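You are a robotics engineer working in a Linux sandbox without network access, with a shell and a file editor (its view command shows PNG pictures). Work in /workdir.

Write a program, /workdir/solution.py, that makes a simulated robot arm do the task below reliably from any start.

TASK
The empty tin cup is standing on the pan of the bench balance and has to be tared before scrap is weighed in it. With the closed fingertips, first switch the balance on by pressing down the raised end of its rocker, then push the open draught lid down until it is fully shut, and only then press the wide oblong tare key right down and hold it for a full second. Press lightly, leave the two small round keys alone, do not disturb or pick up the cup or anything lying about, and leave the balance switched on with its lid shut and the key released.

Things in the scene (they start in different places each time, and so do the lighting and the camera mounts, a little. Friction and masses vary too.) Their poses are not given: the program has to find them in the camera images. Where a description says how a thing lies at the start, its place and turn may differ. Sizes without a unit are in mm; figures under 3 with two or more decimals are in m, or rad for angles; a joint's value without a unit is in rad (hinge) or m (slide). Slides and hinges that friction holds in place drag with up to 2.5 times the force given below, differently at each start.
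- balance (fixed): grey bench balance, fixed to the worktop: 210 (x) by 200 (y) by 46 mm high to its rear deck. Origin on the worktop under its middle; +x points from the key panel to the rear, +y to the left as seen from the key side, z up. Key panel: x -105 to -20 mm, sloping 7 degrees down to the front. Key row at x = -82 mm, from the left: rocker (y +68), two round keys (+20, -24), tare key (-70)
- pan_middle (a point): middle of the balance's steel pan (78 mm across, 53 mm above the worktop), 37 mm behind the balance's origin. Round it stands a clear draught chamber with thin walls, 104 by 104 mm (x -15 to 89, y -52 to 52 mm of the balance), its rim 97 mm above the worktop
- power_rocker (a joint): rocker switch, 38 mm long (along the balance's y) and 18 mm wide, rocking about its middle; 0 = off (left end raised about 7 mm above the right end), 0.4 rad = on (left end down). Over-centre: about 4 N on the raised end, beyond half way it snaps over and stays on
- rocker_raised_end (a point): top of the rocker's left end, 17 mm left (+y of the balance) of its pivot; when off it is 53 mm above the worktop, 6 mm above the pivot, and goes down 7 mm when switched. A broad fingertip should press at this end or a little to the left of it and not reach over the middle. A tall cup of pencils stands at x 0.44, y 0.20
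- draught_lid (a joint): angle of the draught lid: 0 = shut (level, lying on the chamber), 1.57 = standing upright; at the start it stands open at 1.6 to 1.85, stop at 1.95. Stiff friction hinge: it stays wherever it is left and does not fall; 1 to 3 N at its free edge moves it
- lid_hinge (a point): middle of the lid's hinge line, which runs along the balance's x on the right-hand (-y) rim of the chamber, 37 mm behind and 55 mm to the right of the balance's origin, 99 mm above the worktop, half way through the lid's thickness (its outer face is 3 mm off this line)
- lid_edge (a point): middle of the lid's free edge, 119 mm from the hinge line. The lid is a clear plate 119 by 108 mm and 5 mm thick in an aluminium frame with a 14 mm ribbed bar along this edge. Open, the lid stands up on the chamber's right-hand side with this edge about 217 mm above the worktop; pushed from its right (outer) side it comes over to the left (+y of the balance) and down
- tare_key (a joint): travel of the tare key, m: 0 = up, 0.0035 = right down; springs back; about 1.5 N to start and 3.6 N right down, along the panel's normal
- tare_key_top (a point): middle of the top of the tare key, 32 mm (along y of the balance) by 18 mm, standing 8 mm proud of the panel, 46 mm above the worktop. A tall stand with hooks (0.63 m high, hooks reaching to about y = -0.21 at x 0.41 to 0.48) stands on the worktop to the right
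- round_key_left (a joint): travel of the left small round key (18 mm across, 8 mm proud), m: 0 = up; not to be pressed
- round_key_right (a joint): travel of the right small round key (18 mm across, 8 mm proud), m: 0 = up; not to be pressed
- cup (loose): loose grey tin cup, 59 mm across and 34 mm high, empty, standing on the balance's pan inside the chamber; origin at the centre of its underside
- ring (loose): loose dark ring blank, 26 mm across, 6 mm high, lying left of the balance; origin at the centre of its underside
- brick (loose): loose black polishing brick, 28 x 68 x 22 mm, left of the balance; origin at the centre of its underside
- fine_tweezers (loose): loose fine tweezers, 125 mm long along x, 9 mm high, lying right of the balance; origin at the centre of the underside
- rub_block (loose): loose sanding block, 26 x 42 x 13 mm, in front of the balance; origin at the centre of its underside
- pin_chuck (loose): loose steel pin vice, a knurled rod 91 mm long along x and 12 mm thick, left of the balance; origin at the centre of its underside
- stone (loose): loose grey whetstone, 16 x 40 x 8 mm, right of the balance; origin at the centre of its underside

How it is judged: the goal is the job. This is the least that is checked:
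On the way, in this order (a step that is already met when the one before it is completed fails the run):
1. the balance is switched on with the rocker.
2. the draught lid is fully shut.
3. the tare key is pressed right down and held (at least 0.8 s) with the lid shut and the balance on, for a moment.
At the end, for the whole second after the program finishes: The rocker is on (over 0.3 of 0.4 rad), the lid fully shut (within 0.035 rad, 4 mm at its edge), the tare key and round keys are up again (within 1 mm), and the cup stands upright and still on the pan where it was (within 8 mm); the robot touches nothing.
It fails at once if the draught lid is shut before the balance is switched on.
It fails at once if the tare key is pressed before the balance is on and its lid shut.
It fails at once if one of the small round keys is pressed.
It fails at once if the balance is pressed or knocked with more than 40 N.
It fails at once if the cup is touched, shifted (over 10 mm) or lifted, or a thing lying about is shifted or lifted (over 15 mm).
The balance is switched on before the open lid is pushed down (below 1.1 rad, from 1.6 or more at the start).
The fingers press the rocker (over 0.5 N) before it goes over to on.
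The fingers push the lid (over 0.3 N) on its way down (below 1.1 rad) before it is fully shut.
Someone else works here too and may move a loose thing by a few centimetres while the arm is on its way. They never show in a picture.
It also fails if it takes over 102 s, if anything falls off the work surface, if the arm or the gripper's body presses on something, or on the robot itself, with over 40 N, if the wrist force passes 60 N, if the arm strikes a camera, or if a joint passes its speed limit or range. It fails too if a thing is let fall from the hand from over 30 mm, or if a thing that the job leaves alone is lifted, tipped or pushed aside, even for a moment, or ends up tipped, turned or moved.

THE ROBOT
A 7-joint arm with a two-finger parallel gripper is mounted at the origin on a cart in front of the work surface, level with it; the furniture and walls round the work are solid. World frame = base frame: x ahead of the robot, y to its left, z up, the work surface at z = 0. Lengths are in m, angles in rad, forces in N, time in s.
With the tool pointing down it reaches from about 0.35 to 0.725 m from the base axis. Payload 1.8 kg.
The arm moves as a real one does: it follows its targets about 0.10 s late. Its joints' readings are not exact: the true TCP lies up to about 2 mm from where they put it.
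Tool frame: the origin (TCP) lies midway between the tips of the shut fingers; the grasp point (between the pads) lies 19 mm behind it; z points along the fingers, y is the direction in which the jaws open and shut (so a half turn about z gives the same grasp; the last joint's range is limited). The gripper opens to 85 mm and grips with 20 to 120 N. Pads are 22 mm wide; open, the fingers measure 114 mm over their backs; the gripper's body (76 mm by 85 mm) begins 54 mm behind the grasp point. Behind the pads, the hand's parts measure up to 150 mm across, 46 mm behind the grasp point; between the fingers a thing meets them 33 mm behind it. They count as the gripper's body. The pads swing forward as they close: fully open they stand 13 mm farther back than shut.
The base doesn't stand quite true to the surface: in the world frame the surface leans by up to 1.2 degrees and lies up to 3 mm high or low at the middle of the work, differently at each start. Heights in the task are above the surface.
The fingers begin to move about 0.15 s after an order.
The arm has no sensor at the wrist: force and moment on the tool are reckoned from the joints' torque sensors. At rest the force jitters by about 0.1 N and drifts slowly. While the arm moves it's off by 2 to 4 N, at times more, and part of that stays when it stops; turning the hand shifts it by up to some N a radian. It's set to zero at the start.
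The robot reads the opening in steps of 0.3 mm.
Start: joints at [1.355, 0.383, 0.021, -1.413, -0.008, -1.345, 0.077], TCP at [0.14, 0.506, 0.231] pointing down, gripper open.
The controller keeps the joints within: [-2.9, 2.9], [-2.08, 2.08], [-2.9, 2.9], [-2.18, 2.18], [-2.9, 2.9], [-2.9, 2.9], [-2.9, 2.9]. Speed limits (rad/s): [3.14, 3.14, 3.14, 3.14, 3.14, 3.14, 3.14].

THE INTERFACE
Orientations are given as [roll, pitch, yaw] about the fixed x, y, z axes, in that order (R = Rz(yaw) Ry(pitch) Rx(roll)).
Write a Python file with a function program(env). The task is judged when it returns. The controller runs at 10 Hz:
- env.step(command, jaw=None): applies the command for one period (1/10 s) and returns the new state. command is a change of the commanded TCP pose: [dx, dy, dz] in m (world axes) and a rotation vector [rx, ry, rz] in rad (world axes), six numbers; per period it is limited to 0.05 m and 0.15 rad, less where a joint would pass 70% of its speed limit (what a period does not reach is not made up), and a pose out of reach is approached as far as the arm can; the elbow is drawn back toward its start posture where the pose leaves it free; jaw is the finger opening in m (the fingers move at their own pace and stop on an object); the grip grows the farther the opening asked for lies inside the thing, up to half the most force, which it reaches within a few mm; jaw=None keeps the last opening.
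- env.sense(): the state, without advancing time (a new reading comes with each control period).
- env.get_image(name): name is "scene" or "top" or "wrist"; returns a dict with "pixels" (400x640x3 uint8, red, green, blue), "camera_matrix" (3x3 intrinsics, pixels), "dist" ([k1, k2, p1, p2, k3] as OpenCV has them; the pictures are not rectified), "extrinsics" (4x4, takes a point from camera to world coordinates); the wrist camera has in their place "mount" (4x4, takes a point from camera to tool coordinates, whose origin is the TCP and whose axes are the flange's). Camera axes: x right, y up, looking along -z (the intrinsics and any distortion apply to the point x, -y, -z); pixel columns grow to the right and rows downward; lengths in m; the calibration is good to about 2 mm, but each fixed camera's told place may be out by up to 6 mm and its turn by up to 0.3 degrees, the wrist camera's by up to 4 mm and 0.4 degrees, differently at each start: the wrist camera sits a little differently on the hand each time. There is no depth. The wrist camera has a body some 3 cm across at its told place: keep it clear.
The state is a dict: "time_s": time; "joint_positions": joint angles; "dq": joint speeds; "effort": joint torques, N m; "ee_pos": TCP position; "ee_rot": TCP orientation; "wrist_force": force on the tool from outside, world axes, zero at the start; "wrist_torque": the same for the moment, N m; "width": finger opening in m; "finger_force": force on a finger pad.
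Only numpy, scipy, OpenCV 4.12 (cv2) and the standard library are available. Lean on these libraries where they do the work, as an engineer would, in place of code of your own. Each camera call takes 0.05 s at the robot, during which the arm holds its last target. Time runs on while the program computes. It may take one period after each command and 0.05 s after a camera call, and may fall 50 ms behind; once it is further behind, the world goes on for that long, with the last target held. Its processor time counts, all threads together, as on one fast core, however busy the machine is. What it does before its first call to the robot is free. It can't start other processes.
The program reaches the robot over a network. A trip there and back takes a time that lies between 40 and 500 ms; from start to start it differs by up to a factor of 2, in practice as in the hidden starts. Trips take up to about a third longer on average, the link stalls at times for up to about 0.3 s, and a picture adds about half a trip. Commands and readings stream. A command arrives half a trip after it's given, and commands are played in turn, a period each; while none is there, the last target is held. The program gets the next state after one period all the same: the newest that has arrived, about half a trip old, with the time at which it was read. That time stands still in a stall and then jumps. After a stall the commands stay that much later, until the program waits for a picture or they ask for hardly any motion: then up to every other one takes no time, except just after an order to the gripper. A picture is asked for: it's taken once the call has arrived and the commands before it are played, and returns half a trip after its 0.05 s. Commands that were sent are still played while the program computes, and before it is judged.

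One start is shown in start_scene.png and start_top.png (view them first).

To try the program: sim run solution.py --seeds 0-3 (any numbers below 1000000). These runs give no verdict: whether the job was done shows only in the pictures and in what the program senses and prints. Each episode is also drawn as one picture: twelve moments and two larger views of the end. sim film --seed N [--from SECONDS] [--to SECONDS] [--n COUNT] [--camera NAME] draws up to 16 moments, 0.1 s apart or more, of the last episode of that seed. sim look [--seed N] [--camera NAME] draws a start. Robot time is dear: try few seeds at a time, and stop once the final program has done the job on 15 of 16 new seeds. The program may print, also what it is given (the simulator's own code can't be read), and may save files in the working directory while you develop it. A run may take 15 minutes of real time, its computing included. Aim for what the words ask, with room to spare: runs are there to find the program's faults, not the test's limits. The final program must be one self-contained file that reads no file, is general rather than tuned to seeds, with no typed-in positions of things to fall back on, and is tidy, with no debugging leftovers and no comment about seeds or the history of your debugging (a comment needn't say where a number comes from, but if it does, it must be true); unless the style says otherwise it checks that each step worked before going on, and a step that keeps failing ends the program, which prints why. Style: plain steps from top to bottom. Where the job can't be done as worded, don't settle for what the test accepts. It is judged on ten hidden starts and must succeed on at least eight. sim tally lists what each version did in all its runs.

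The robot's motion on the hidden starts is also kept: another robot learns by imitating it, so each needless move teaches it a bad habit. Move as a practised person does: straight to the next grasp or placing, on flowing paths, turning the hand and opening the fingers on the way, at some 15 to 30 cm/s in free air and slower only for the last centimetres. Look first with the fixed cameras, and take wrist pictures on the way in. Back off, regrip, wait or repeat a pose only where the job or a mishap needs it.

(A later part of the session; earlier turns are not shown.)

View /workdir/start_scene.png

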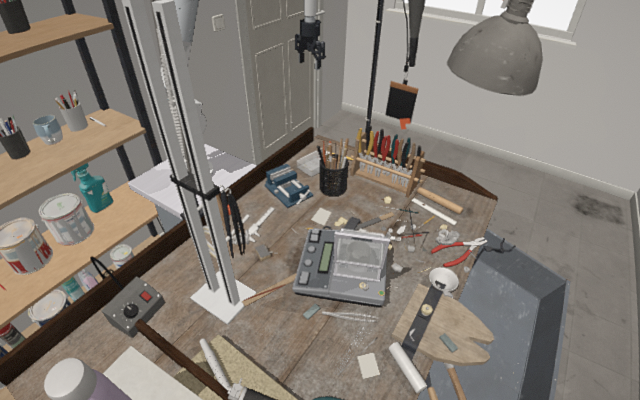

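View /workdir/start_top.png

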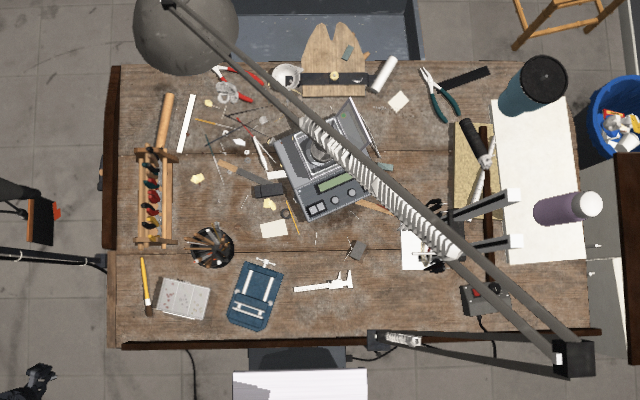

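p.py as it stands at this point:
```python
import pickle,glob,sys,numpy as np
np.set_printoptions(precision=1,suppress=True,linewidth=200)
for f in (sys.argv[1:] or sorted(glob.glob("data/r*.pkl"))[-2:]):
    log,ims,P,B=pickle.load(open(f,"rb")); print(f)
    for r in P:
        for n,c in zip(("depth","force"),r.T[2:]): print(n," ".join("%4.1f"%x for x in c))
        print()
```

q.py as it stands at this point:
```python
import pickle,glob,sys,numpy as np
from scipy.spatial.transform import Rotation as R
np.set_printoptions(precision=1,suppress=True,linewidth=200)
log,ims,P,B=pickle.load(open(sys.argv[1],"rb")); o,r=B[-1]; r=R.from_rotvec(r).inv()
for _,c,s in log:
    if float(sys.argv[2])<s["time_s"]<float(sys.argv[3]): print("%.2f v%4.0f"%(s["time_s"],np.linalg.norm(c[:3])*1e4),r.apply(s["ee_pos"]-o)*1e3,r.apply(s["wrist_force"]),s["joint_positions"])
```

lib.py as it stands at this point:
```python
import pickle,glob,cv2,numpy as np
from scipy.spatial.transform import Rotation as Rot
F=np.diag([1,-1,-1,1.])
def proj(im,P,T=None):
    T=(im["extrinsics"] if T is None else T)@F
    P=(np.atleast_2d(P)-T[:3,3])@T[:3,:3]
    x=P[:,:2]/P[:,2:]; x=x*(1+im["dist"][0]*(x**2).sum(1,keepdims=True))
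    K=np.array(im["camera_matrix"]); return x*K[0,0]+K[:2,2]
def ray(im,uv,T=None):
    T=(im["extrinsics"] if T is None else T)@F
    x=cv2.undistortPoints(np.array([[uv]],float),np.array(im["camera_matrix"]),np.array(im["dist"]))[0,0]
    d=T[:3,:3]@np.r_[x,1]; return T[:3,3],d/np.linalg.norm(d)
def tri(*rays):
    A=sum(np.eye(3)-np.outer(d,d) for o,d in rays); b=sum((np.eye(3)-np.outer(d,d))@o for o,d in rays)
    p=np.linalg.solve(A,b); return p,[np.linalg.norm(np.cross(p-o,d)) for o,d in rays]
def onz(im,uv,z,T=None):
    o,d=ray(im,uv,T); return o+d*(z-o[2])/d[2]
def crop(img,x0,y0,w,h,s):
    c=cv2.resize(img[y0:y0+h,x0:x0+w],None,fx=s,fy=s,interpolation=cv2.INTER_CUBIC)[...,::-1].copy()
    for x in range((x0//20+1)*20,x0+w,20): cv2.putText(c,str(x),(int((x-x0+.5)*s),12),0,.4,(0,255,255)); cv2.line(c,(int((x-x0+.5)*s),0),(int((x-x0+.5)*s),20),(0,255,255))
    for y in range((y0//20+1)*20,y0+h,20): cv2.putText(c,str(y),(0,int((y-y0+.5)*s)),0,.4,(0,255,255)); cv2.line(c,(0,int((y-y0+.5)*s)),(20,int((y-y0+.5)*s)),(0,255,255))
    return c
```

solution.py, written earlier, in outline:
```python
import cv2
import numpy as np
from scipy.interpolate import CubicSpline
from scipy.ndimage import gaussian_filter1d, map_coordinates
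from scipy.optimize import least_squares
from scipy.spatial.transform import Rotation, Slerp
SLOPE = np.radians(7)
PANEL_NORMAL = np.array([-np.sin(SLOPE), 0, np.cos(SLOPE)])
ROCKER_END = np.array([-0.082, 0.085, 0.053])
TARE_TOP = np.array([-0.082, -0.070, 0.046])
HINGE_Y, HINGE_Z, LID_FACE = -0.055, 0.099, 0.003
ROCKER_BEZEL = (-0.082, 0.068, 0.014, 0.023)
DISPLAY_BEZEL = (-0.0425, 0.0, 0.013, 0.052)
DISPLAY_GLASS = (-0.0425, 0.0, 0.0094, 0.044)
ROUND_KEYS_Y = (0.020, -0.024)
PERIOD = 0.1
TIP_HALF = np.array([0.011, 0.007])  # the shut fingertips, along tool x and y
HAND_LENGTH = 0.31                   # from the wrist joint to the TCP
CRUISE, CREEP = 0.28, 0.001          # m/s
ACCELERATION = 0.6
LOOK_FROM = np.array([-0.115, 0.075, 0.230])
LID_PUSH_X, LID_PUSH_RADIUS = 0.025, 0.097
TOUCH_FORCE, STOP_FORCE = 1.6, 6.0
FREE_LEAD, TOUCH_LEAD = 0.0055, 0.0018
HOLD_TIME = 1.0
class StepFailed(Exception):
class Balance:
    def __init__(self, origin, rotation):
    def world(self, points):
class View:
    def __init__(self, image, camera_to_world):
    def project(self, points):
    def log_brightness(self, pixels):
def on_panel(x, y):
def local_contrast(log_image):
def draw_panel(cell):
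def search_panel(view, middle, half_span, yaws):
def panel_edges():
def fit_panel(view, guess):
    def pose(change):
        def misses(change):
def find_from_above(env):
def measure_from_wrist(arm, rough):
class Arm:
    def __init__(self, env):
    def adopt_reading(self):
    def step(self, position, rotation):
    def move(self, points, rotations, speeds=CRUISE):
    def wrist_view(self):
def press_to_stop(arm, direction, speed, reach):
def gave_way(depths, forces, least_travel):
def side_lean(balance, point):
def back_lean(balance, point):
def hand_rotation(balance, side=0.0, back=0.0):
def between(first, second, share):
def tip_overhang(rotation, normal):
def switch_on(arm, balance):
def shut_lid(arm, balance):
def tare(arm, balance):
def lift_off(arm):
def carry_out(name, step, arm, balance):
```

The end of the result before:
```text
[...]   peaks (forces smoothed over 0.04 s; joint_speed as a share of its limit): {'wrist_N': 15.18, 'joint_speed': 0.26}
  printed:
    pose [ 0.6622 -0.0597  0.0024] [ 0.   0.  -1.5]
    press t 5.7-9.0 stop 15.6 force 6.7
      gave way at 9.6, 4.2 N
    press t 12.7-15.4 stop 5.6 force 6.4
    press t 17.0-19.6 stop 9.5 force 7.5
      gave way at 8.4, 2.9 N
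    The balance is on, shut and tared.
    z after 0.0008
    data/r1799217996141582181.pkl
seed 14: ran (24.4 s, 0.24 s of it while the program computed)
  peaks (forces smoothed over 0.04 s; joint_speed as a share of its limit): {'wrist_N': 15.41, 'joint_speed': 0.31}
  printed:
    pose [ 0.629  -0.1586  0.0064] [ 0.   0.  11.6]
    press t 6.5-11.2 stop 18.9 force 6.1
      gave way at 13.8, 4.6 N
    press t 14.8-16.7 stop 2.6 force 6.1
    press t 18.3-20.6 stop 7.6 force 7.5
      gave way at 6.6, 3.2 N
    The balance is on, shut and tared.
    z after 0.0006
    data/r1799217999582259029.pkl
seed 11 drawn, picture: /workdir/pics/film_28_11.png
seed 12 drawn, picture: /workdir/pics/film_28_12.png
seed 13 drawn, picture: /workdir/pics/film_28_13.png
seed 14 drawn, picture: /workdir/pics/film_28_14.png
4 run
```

```bash
cd /workdir; python3 p.py data/r1799218013534382588.pkl data/r1799217991578186612.pkl data/r1799217999582259029.pkl data/r1799217996141582181.pkl; python3 q.py data/r1799218013534382588.pkl 15.3 18.8;  sim film --seed 12 --from 8 --to 9.5 --n 4 --camera wrist
```

View /workdir/pics/film_28_14.png

View /workdir/pics/film_28_12.png

```text
data/r1799218013534382588.pkl
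depth -13.5 -7.3 -4.0 -2.2 -0.9  0.0  0.7  1.7  2.6  3.3  4.0  5.0  5.8  6.6  7.1  8.2  9.0  9.4  9.6 10.4 11.8 13.6 14.0 14.1 14.2 14.3 14.4 14.5 14.6 14.7 14.7 14.8
force -0.0 -0.4 -0.7 -0.1  0.0  0.2  0.4  0.2  0.6  0.4  0.5 -0.2 -1.0 -0.9 -0.6 -0.2 -0.4  1.9  3.9  3.5  2.7 -0.8 -1.2 -0.8 -0.5  0.2  1.3  2.0  3.9  5.0  5.6  6.6

depth -16.1 -8.7 -4.2 -1.8 -0.5 -0.1  0.4  0.7  1.3  1.5  2.0  2.3  2.7  3.0  3.0  3.1  3.1  3.2  3.2
force  1.0  0.4 -0.0 -0.8  0.1 -0.5  0.0  0.3 -0.0 -0.0  0.0  0.4  0.3  0.8  1.5  3.4  4.7  5.7  6.6

depth -16.4 -8.9 -4.4 -2.7 -1.0 -0.2  0.4  1.0  1.6  2.2  2.8  3.4  4.0  4.6  4.9  5.4  6.2  6.8  7.2  7.9  8.4  8.5  8.6
force  0.4  0.3  0.4  0.0 -0.0 -0.1  0.0 -0.1 -0.1 -0.1 -0.1 -0.2 -0.2  0.7  1.0  1.0  1.3  1.3  1.2  1.8  3.2  4.9  6.5

depth -13.2 -8.4 -3.9 -1.8 -0.5  0.1  0.8  1.4  1.9  2.8  3.3  3.9  4.4  5.0  5.8  6.2  6.7  7.2  7.7  8.3  8.8  9.4  9.9 10.3 10.3 10.4 10.4 10.5 10.5
force  0.6  0.1  0.0  0.1 -0.5  0.1 -0.4 -0.5 -0.5 -0.6 -0.4 -0.6 -0.7 -0.7 -0.5 -0.7  0.8  1.3  1.7  2.0  2.2  2.0  2.0  2.5  3.0  3.5  4.4  5.6  6.5

data/r1799217991578186612.pkl
depth -22.9 -13.4 -6.9 -4.0 -1.7 -0.5  0.3  1.2  2.2  3.1  3.9  4.6  5.5  6.3  7.1  7.5  8.6  9.4 10.2 10.6 11.8 12.6 13.2 13.3 14.4 15.6 17.1 18.0 18.1 18.1 18.2 18.4 18.6 19.1 19.5 19.6 19.7 19.8 19.9 20.0 20.1
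force  0.3 -0.0 -0.2 -0.3  0.0  0.1  0.3  0.4  0.4  0.1  0.0  0.2  0.3  0.8  0.8  0.7  0.9  1.2  1.1  1.2  1.4  1.6  3.6  5.4  4.8  3.5  1.6  1.2  0.9  0.9  0.9  0.6  0.8  0.8  1.0  1.3  2.0  2.6  3.9  5.9  7.2

depth -22.6 -12.8 -8.9 -4.1 -1.4 -0.3  0.2  0.6  1.1  1.4  1.8  2.3  2.6  2.8  2.9  2.9  3.0  3.0
force -1.2 -0.7 -0.7 -0.5 -0.5  0.3  0.0  0.6  0.8  0.7  1.0  0.8  1.1  1.6  3.5  5.0  6.0  6.7

depth -25.9 -16.6 -8.2 -4.2 -1.9 -0.5  0.3  0.9  1.5  2.2  2.5  3.4  4.0  4.3  4.8  5.5  6.0  6.8  7.1  7.7  7.8  7.8
force  0.4 -0.5 -0.9 -0.2  0.6  0.5  0.0 -0.1 -0.7 -1.0 -0.6 -0.6  0.2  0.5  0.7  1.7  2.2  2.4  2.6  4.5  6.9  7.0

data/r1799217999582259029.pkl
depth -35.9 -22.5 -13.4 -7.8 -4.2 -2.5 -1.3 -0.4  0.2  1.6  2.2  3.1  3.8  4.6  4.9  5.3  5.7  6.3  6.8  7.8  8.6  9.2 10.0 10.3 10.8 11.5 12.2 12.7 12.9 13.8 14.7 15.5 16.7 17.2 17.4 17.6 17.7 17.9 18.0 18.2 18.4 18.5 18.5 18.6 18.7 18.8 18.9 18.9
force -0.8 -1.0  0.8  0.2 -0.3  0.0 -0.3  0.0  0.1  0.0 -0.2 -0.4 -0.5 -0.7 -0.6 -0.2 -0.3  0.1 -0.2  0.9  0.9  0.9  1.1  1.1  1.1  0.6  1.0  2.6  4.3  4.6  3.9  2.5  1.5  1.7  0.6  0.3  0.2  0.3  0.6  0.4  0.7  1.3  1.4  2.2  2.8  4.2  5.1  6.1

depth -43.3 -29.7 -19.6 -8.9 -4.7 -2.4 -1.2 -0.1  0.2  0.6  1.2  1.3  1.6  2.3  2.4  2.5  2.5  2.6  2.6
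force -1.2 -0.5 -0.7 -0.1 -0.3 -0.5 -0.1  0.2  0.0  0.1  0.2 -0.1 -0.3  0.0  1.5  2.4  4.1  4.9  6.1

depth -39.1 -27.9 -15.0 -9.5 -5.5 -2.4 -1.1 -0.5  0.0  0.7  1.2  1.7  2.4  3.0  3.6  4.1  4.7  5.2  5.9  6.6  6.9  7.5  7.6  7.6
force  0.6 -1.0 -0.6 -0.6 -1.0  0.1 -0.0  0.4 -0.0  0.0 -0.0  0.2  0.4  0.3  1.2  1.5  1.7  2.1  2.7  3.2  3.2  4.5  7.1  7.5

data/r1799217996141582181.pkl
depth -15.7 -8.5 -4.7 -2.7 -0.9 -0.0  0.7  1.6  2.4  3.3  4.1  4.5  5.7  6.6  7.0  7.3  8.1  9.0  9.4  9.6 10.6 11.7 13.4 14.2 14.5 14.7 14.8 15.0 15.1 15.3 15.4 15.5 15.6 15.6
force -0.5 -0.4 -0.3 -0.1  0.0  0.6  0.8  0.9  0.5  0.0 -0.3 -0.2 -0.1  0.2 -0.2 -0.2  0.0 -0.2  2.7  4.2  3.8  2.6 -0.3 -0.2  0.2  0.2  0.2  0.0  0.6  1.7  3.2  4.7  5.7  6.7

depth -33.4 -18.8 -12.0 -5.4 -2.4 -1.1 -0.1  0.3  0.5  0.5  1.5  1.9  2.2  2.7  3.3  3.7  4.0  4.3  4.8  4.9  5.3  5.4  5.4  5.5  5.5  5.5  5.6  5.6
force -2.0 -1.8 -0.3 -0.2 -0.1 -0.2  0.0 -0.1  0.0  0.0  0.3  0.3 -0.2 -0.4 -0.7 -0.9 -1.3 -1.3 -2.0 -2.1 -1.3 -0.0  1.5  2.7  3.6  4.5  5.5  6.4

depth -19.8 -11.4 -6.4 -2.5 -1.1 -0.3  0.6  1.1  1.8  2.4  2.9  3.1  4.1  4.7  5.2  5.6  6.0  6.4  7.2  7.8  8.4  9.0  9.3  9.3  9.4  9.4  9.5
force -1.4 -1.6 -0.2 -0.6  0.0  0.4  0.1 -0.2 -0.1  0.5  0.5  0.9  0.7  0.6  0.4  1.3  1.8  1.9  2.4  2.8  2.9  3.0  3.4  4.4  4.8  5.7  7.5

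15.32 v 138 [-45.5 -25.6 121.4] [1.9 0.3 2.2] [-0.1  0.6 -0.  -1.4 -0.1 -1.1 -1.5]
15.43 v  97 [-64.3 -44.3 112.4] [0.5 1.2 1.2] [-0.1  0.6 -0.1 -1.5 -0.2 -1.1 -1.5]
15.54 v  56 [-79.2 -61.9 102.1] [0.4 1.4 0.5] [-0.1  0.6 -0.1 -1.5 -0.2 -1.  -1.6]
15.64 v  32 [-84.6 -72.8  93.2] [2.7 0.8 2.4] [-0.1  0.6 -0.1 -1.5 -0.2 -1.  -1.5]
15.72 v  19 [-87.4 -75.6  81.4] [ 2.  -0.1  3. ] [-0.1  0.6 -0.1 -1.5 -0.2 -1.  -1.5]
15.83 v  11 [-86.9 -76.2  68.5] [ 0.6 -0.8  2. ] [-0.1  0.6 -0.1 -1.5 -0.2 -1.  -1.5]
15.93 v   6 [-85.1 -75.7  61.1] [0.3 0.5 1.8] [-0.1  0.7 -0.1 -1.5 -0.2 -0.9 -1.5]
16.04 v   6 [-83.7 -75.4  56.8] [-0.5  0.9  1.8] [-0.1  0.7 -0.1 -1.5 -0.2 -0.9 -1.5]
16.11 v   6 [-83.7 -75.3  55.1] [0.6 1.  1.6] [-0.1  0.7 -0.1 -1.5 -0.2 -0.9 -1.5]
16.23 v   6 [-83.6 -75.3  53.3] [0.9 0.5 1.6] [-0.1  0.7 -0.1 -1.5 -0.2 -0.9 -1.5]
16.34 v   6 [-83.7 -75.4  52.5] [1.3 0.8 1.6] [-0.1  0.7 -0.1 -1.5 -0.2 -0.9 -1.5]
16.43 v   6 [-83.8 -75.4  52. ] [1.1 1.  1.7] [-0.1  0.7 -0.1 -1.5 -0.2 -0.9 -1.5]
16.54 v   6 [-83.8 -75.4  51.3] [0.8 0.6 1.5] [-0.1  0.7 -0.1 -1.5 -0.2 -0.9 -1.5]
16.63 v   6 [-83.8 -75.4  50.7] [1.  0.9 1.5] [-0.1  0.7 -0.1 -1.5 -0.2 -0.9 -1.5]
16.74 v   6 [-83.8 -75.5  50.1] [0.8 0.7 1.5] [-0.1  0.7 -0.1 -1.5 -0.2 -0.9 -1.5]
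16.84 v   6 [-83.7 -75.5  49.5] [0.4 1.1 1.5] [-0.1  0.7 -0.1 -1.5 -0.2 -0.9 -1.5]
16.94 v   6 [-83.7 -75.5  48.9] [0.7 0.9 1.4] [-0.1  0.7 -0.1 -1.5 -0.2 -0.9 -1.5]
17.04 v   6 [-83.5 -75.4  48.3] [0.5 0.8 1.3] [-0.1  0.7 -0.1 -1.5 -0.2 -0.9 -1.5]
17.14 v   6 [-83.4 -75.2  47.8] [0.  0.3 2.2] [-0.1  0.7 -0.1 -1.5 -0.2 -0.9 -1.5]
17.23 v   6 [-83.4 -75.2  47.5] [ 0.1 -0.   2.5] [-0.1  0.7 -0.1 -1.5 -0.2 -0.9 -1.5]
17.32 v   6 [-83.3 -75.2  47. ] [-0.4  0.1  2.5] [-0.1  0.7 -0.1 -1.5 -0.2 -0.9 -1.5]
17.44 v   6 [-83.2 -75.2  46.2] [-0.1  0.3  2.8] [-0.1  0.7 -0.1 -1.5 -0.2 -0.9 -1.5]
17.54 v   6 [-83.2 -75.2  45.5] [0.5 0.2 2.9] [-0.1  0.7 -0.1 -1.5 -0.2 -0.9 -1.5]
17.60 v   6 [-83.1 -75.2  45.2] [1.2 0.6 2.9] [-0.1  0.7 -0.1 -1.5 -0.2 -0.9 -1.5]
17.74 v   6 [-83.  -75.2  44.4] [1.2 0.6 3.5] [-0.1  0.7 -0.1 -1.5 -0.2 -0.9 -1.5]
17.84 v   1 [-82.9 -75.2  44. ] [1.2 0.9 4.8] [-0.1  0.7 -0.1 -1.6 -0.2 -0.9 -1.5]
17.93 v   1 [-82.8 -75.2  43.9] [0.1 0.7 6.5] [-0.1  0.7 -0.1 -1.6 -0.2 -0.9 -1.5]
18.02 v   1 [-82.7 -75.3  43.8] [0.  0.8 8.1] [-0.1  0.7 -0.1 -1.6 -0.2 -0.9 -1.5]
18.13 v  37 [-82.6 -75.3  43.7] [-0.9  0.9  9.4] [-0.1  0.7 -0.1 -1.6 -0.2 -0.9 -1.5]
18.23 v  92 [-82.6 -75.3  43.7] [-1.   0.5  9.8] [-0.1  0.7 -0.1 -1.6 -0.2 -0.9 -1.5]
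18.33 v 146 [-82.6 -75.3  43.6] [-1.1  0.9 10.2] [-0.1  0.7 -0.1 -1.6 -0.2 -0.9 -1.5]
18.43 v 136 [-82.6 -75.3  43.6] [-1.2  0.9 10.3] [-0.1  0.7 -0.1 -1.6 -0.2 -0.9 -1.5]
18.52 v  84 [-82.7 -75.3  43.7] [0.5 0.7 9.5] [-0.1  0.7 -0.1 -1.6 -0.2 -0.9 -1.5]
18.64 v  50 [-84.  -75.   47.3] [ 3.6 -0.3 -0.2] [-0.1  0.7 -0.1 -1.5 -0.2 -0.9 -1.5]
18.73 v  29 [-88.1 -75.8  56.8] [-0.1  1.9  0.2] [-0.1  0.7 -0.1 -1.5 -0.2 -1.  -1.5]
picture: /workdir/pics/part_1_12.png
```

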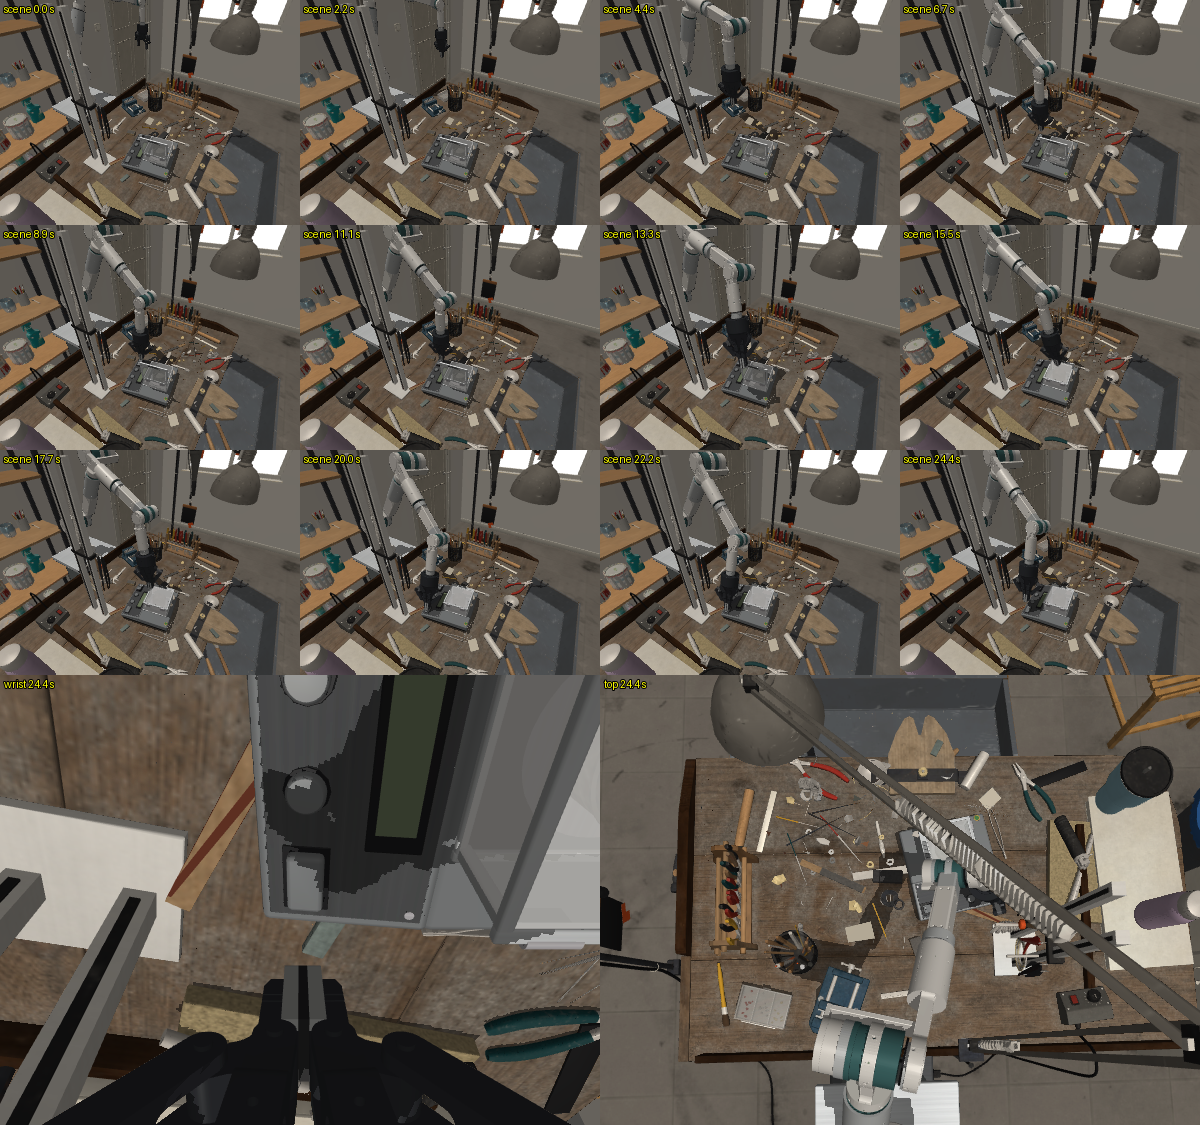

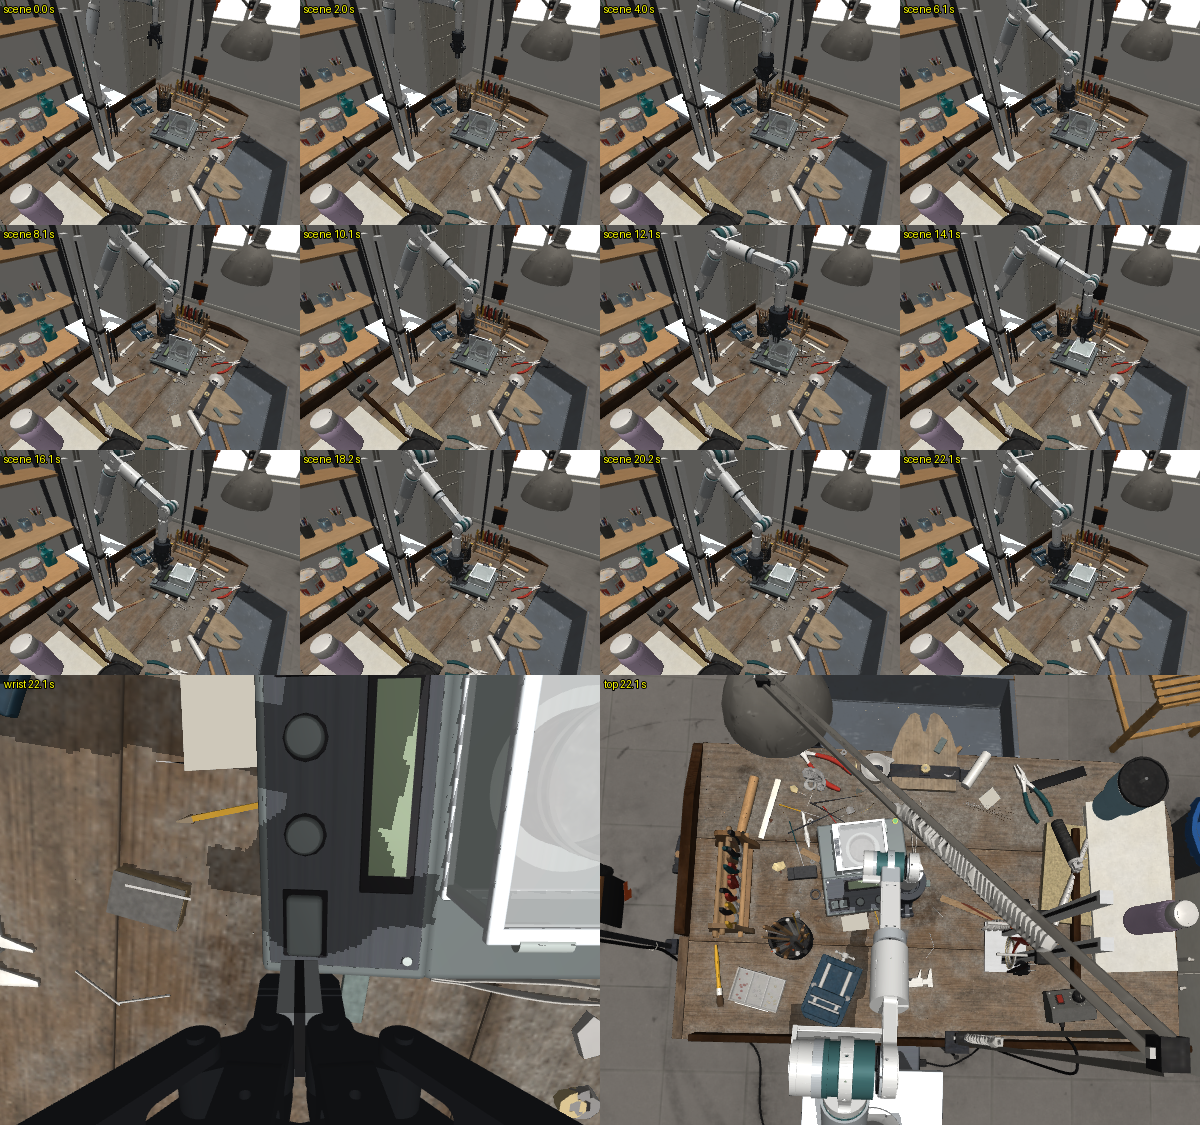

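View /workdir/pics/part_1_12.png

```bash
cd /workdir; cat > res.py <<'E'
from lib import *
import solution as S
from scipy.ndimage import gaussian_filter1d
np.set_printoptions(precision=2,suppress=True,linewidth=200)
tiles=[];R=[]
for f in sorted(glob.glob("data/r*.pkl")):
    log,ims,P,B=pickle.load(open(f,"rb")); im=ims[1][1]; s=im["state"]
    T=np.eye(4);T[:3,:3]=Rot.from_euler("xyz",s["ee_rot"]).as_matrix();T[:3,3]=s["ee_pos"]
    v=S.View(im,T@im["mount"]); b0=S.Balance(B[0][0],Rot.from_rotvec(B[0][1])); b=S.fit_panel(v,S.fit_panel(v,b0))
    pts,li=S.panel_edges(); o=np.linspace(-.0015,.0015,61)
    ac=pts[:,None]+o[:,None]*li[:,None]; px=v.project(b.world(S.on_panel(ac[...,0],ac[...,1]).reshape(-1,3))).reshape(ac.shape)
    r=gaussian_filter1d(v.log_brightness(px),8,order=1,mode="nearest")
    e=np.median((o[r.argmax(1)]*1e3).reshape(12,12),axis=1); R.append(e)
    g=im["pixels"][...,1].astype(float)
    print(f[-10:],e,"zerr %.1f"%((b.origin[2]-B[0][0][2])*1e3))
    img=im["pixels"].copy(); img=cv2.resize(img[100:340,270:470],None,fx=2,fy=2,interpolation=cv2.INTER_CUBIC)
    for p in v.project(b.world(S.on_panel(*pts.T))): cv2.circle(img,tuple(np.round((p-[270,100]+.5)*2-.5).astype(int)),1,(255,0,0),-1)
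    tip=v.project(np.array([T[:3,3]+T[:3,:3]@[.011,y,0] for y in(-.007,.007)]))
    for p in tip: cv2.circle(img,tuple(np.round((p-[270,100]+.5)*2-.5).astype(int)),2,(0,255,0),-1)
    tiles.append(img)
print(np.mean(R,0))
tiles=tiles[-8:]; tiles+=[0*tiles[0]]*(-len(tiles)%4)
cv2.imwrite("o.png",np.vstack([np.hstack(tiles[i:i+4]) for i in range(0,len(tiles),4)])[...,::-1])
E
python3 res.py
```

View /workdir/o.png

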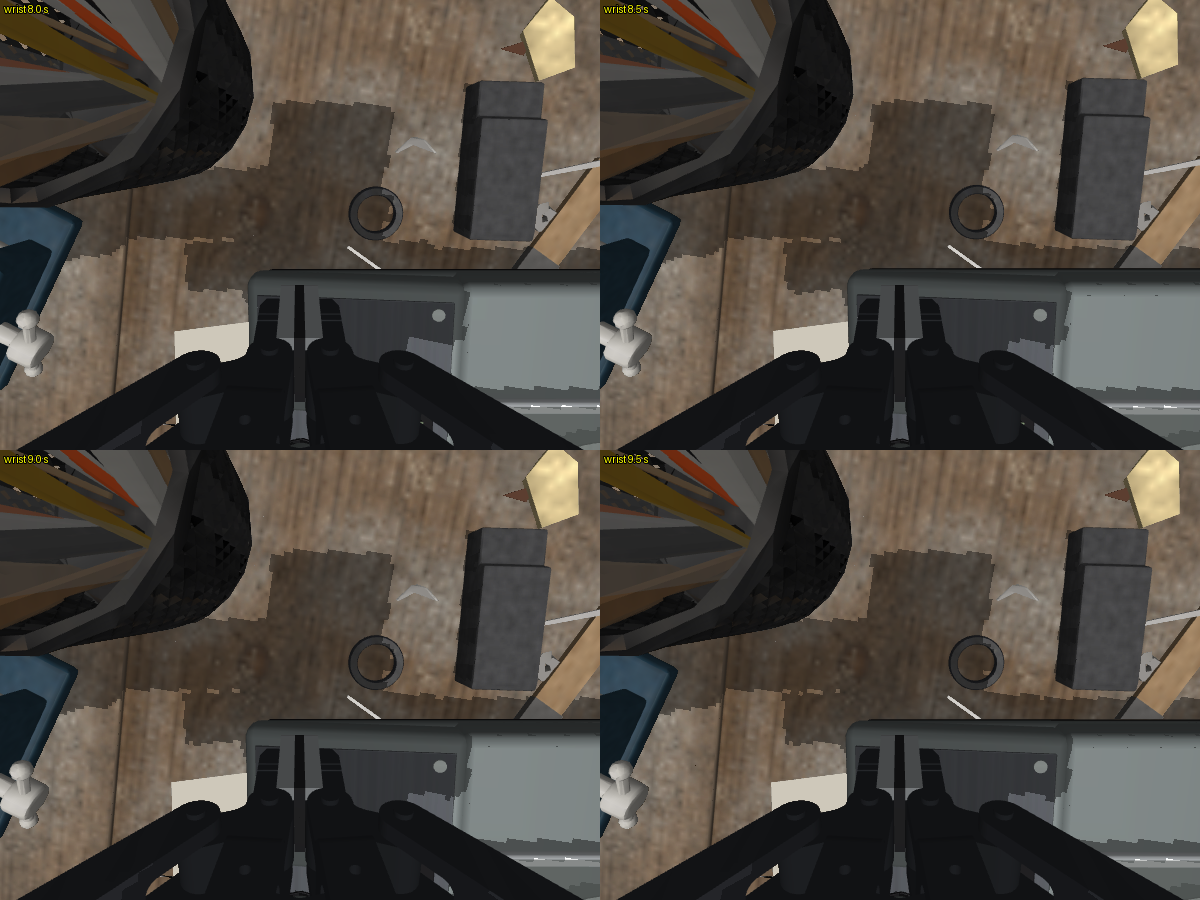

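```text
581515.pkl [-0.38 -0.22  0.1  -0.05 -0.35 -0.25  0.15 -0.27 -0.2   0.    0.73 -0.3 ] zerr 0.6
271544.pkl [-0.62 -0.07  0.08 -0.27 -0.4  -0.42 -0.05 -0.5  -0.38 -0.12  0.63 -0.47] zerr -0.2
186612.pkl [-0.3  -0.25 -0.05 -0.3  -0.25 -0.3   0.3  -0.32 -0.22 -0.05  0.5  -0.55] zerr 5.3
582181.pkl [-0.27 -0.05  0.12 -0.02 -0.17 -0.07  0.12 -0.47 -0.2   0.08  0.8  -0.25] zerr 1.6
259029.pkl [-0.02  0.03  0.78  0.28 -0.2  -0.1   0.28 -0.2  -0.05  0.05  0.8  -0.07] zerr 5.8
382588.pkl [-0.7  -0.2   0.   -0.65 -0.5  -0.45 -0.02 -0.38 -0.27 -0.1   0.35 -0.38] zerr 1.6
[-0.38 -0.13  0.17 -0.17 -0.31 -0.27  0.13 -0.36 -0.22 -0.02  0.63 -0.34]
```

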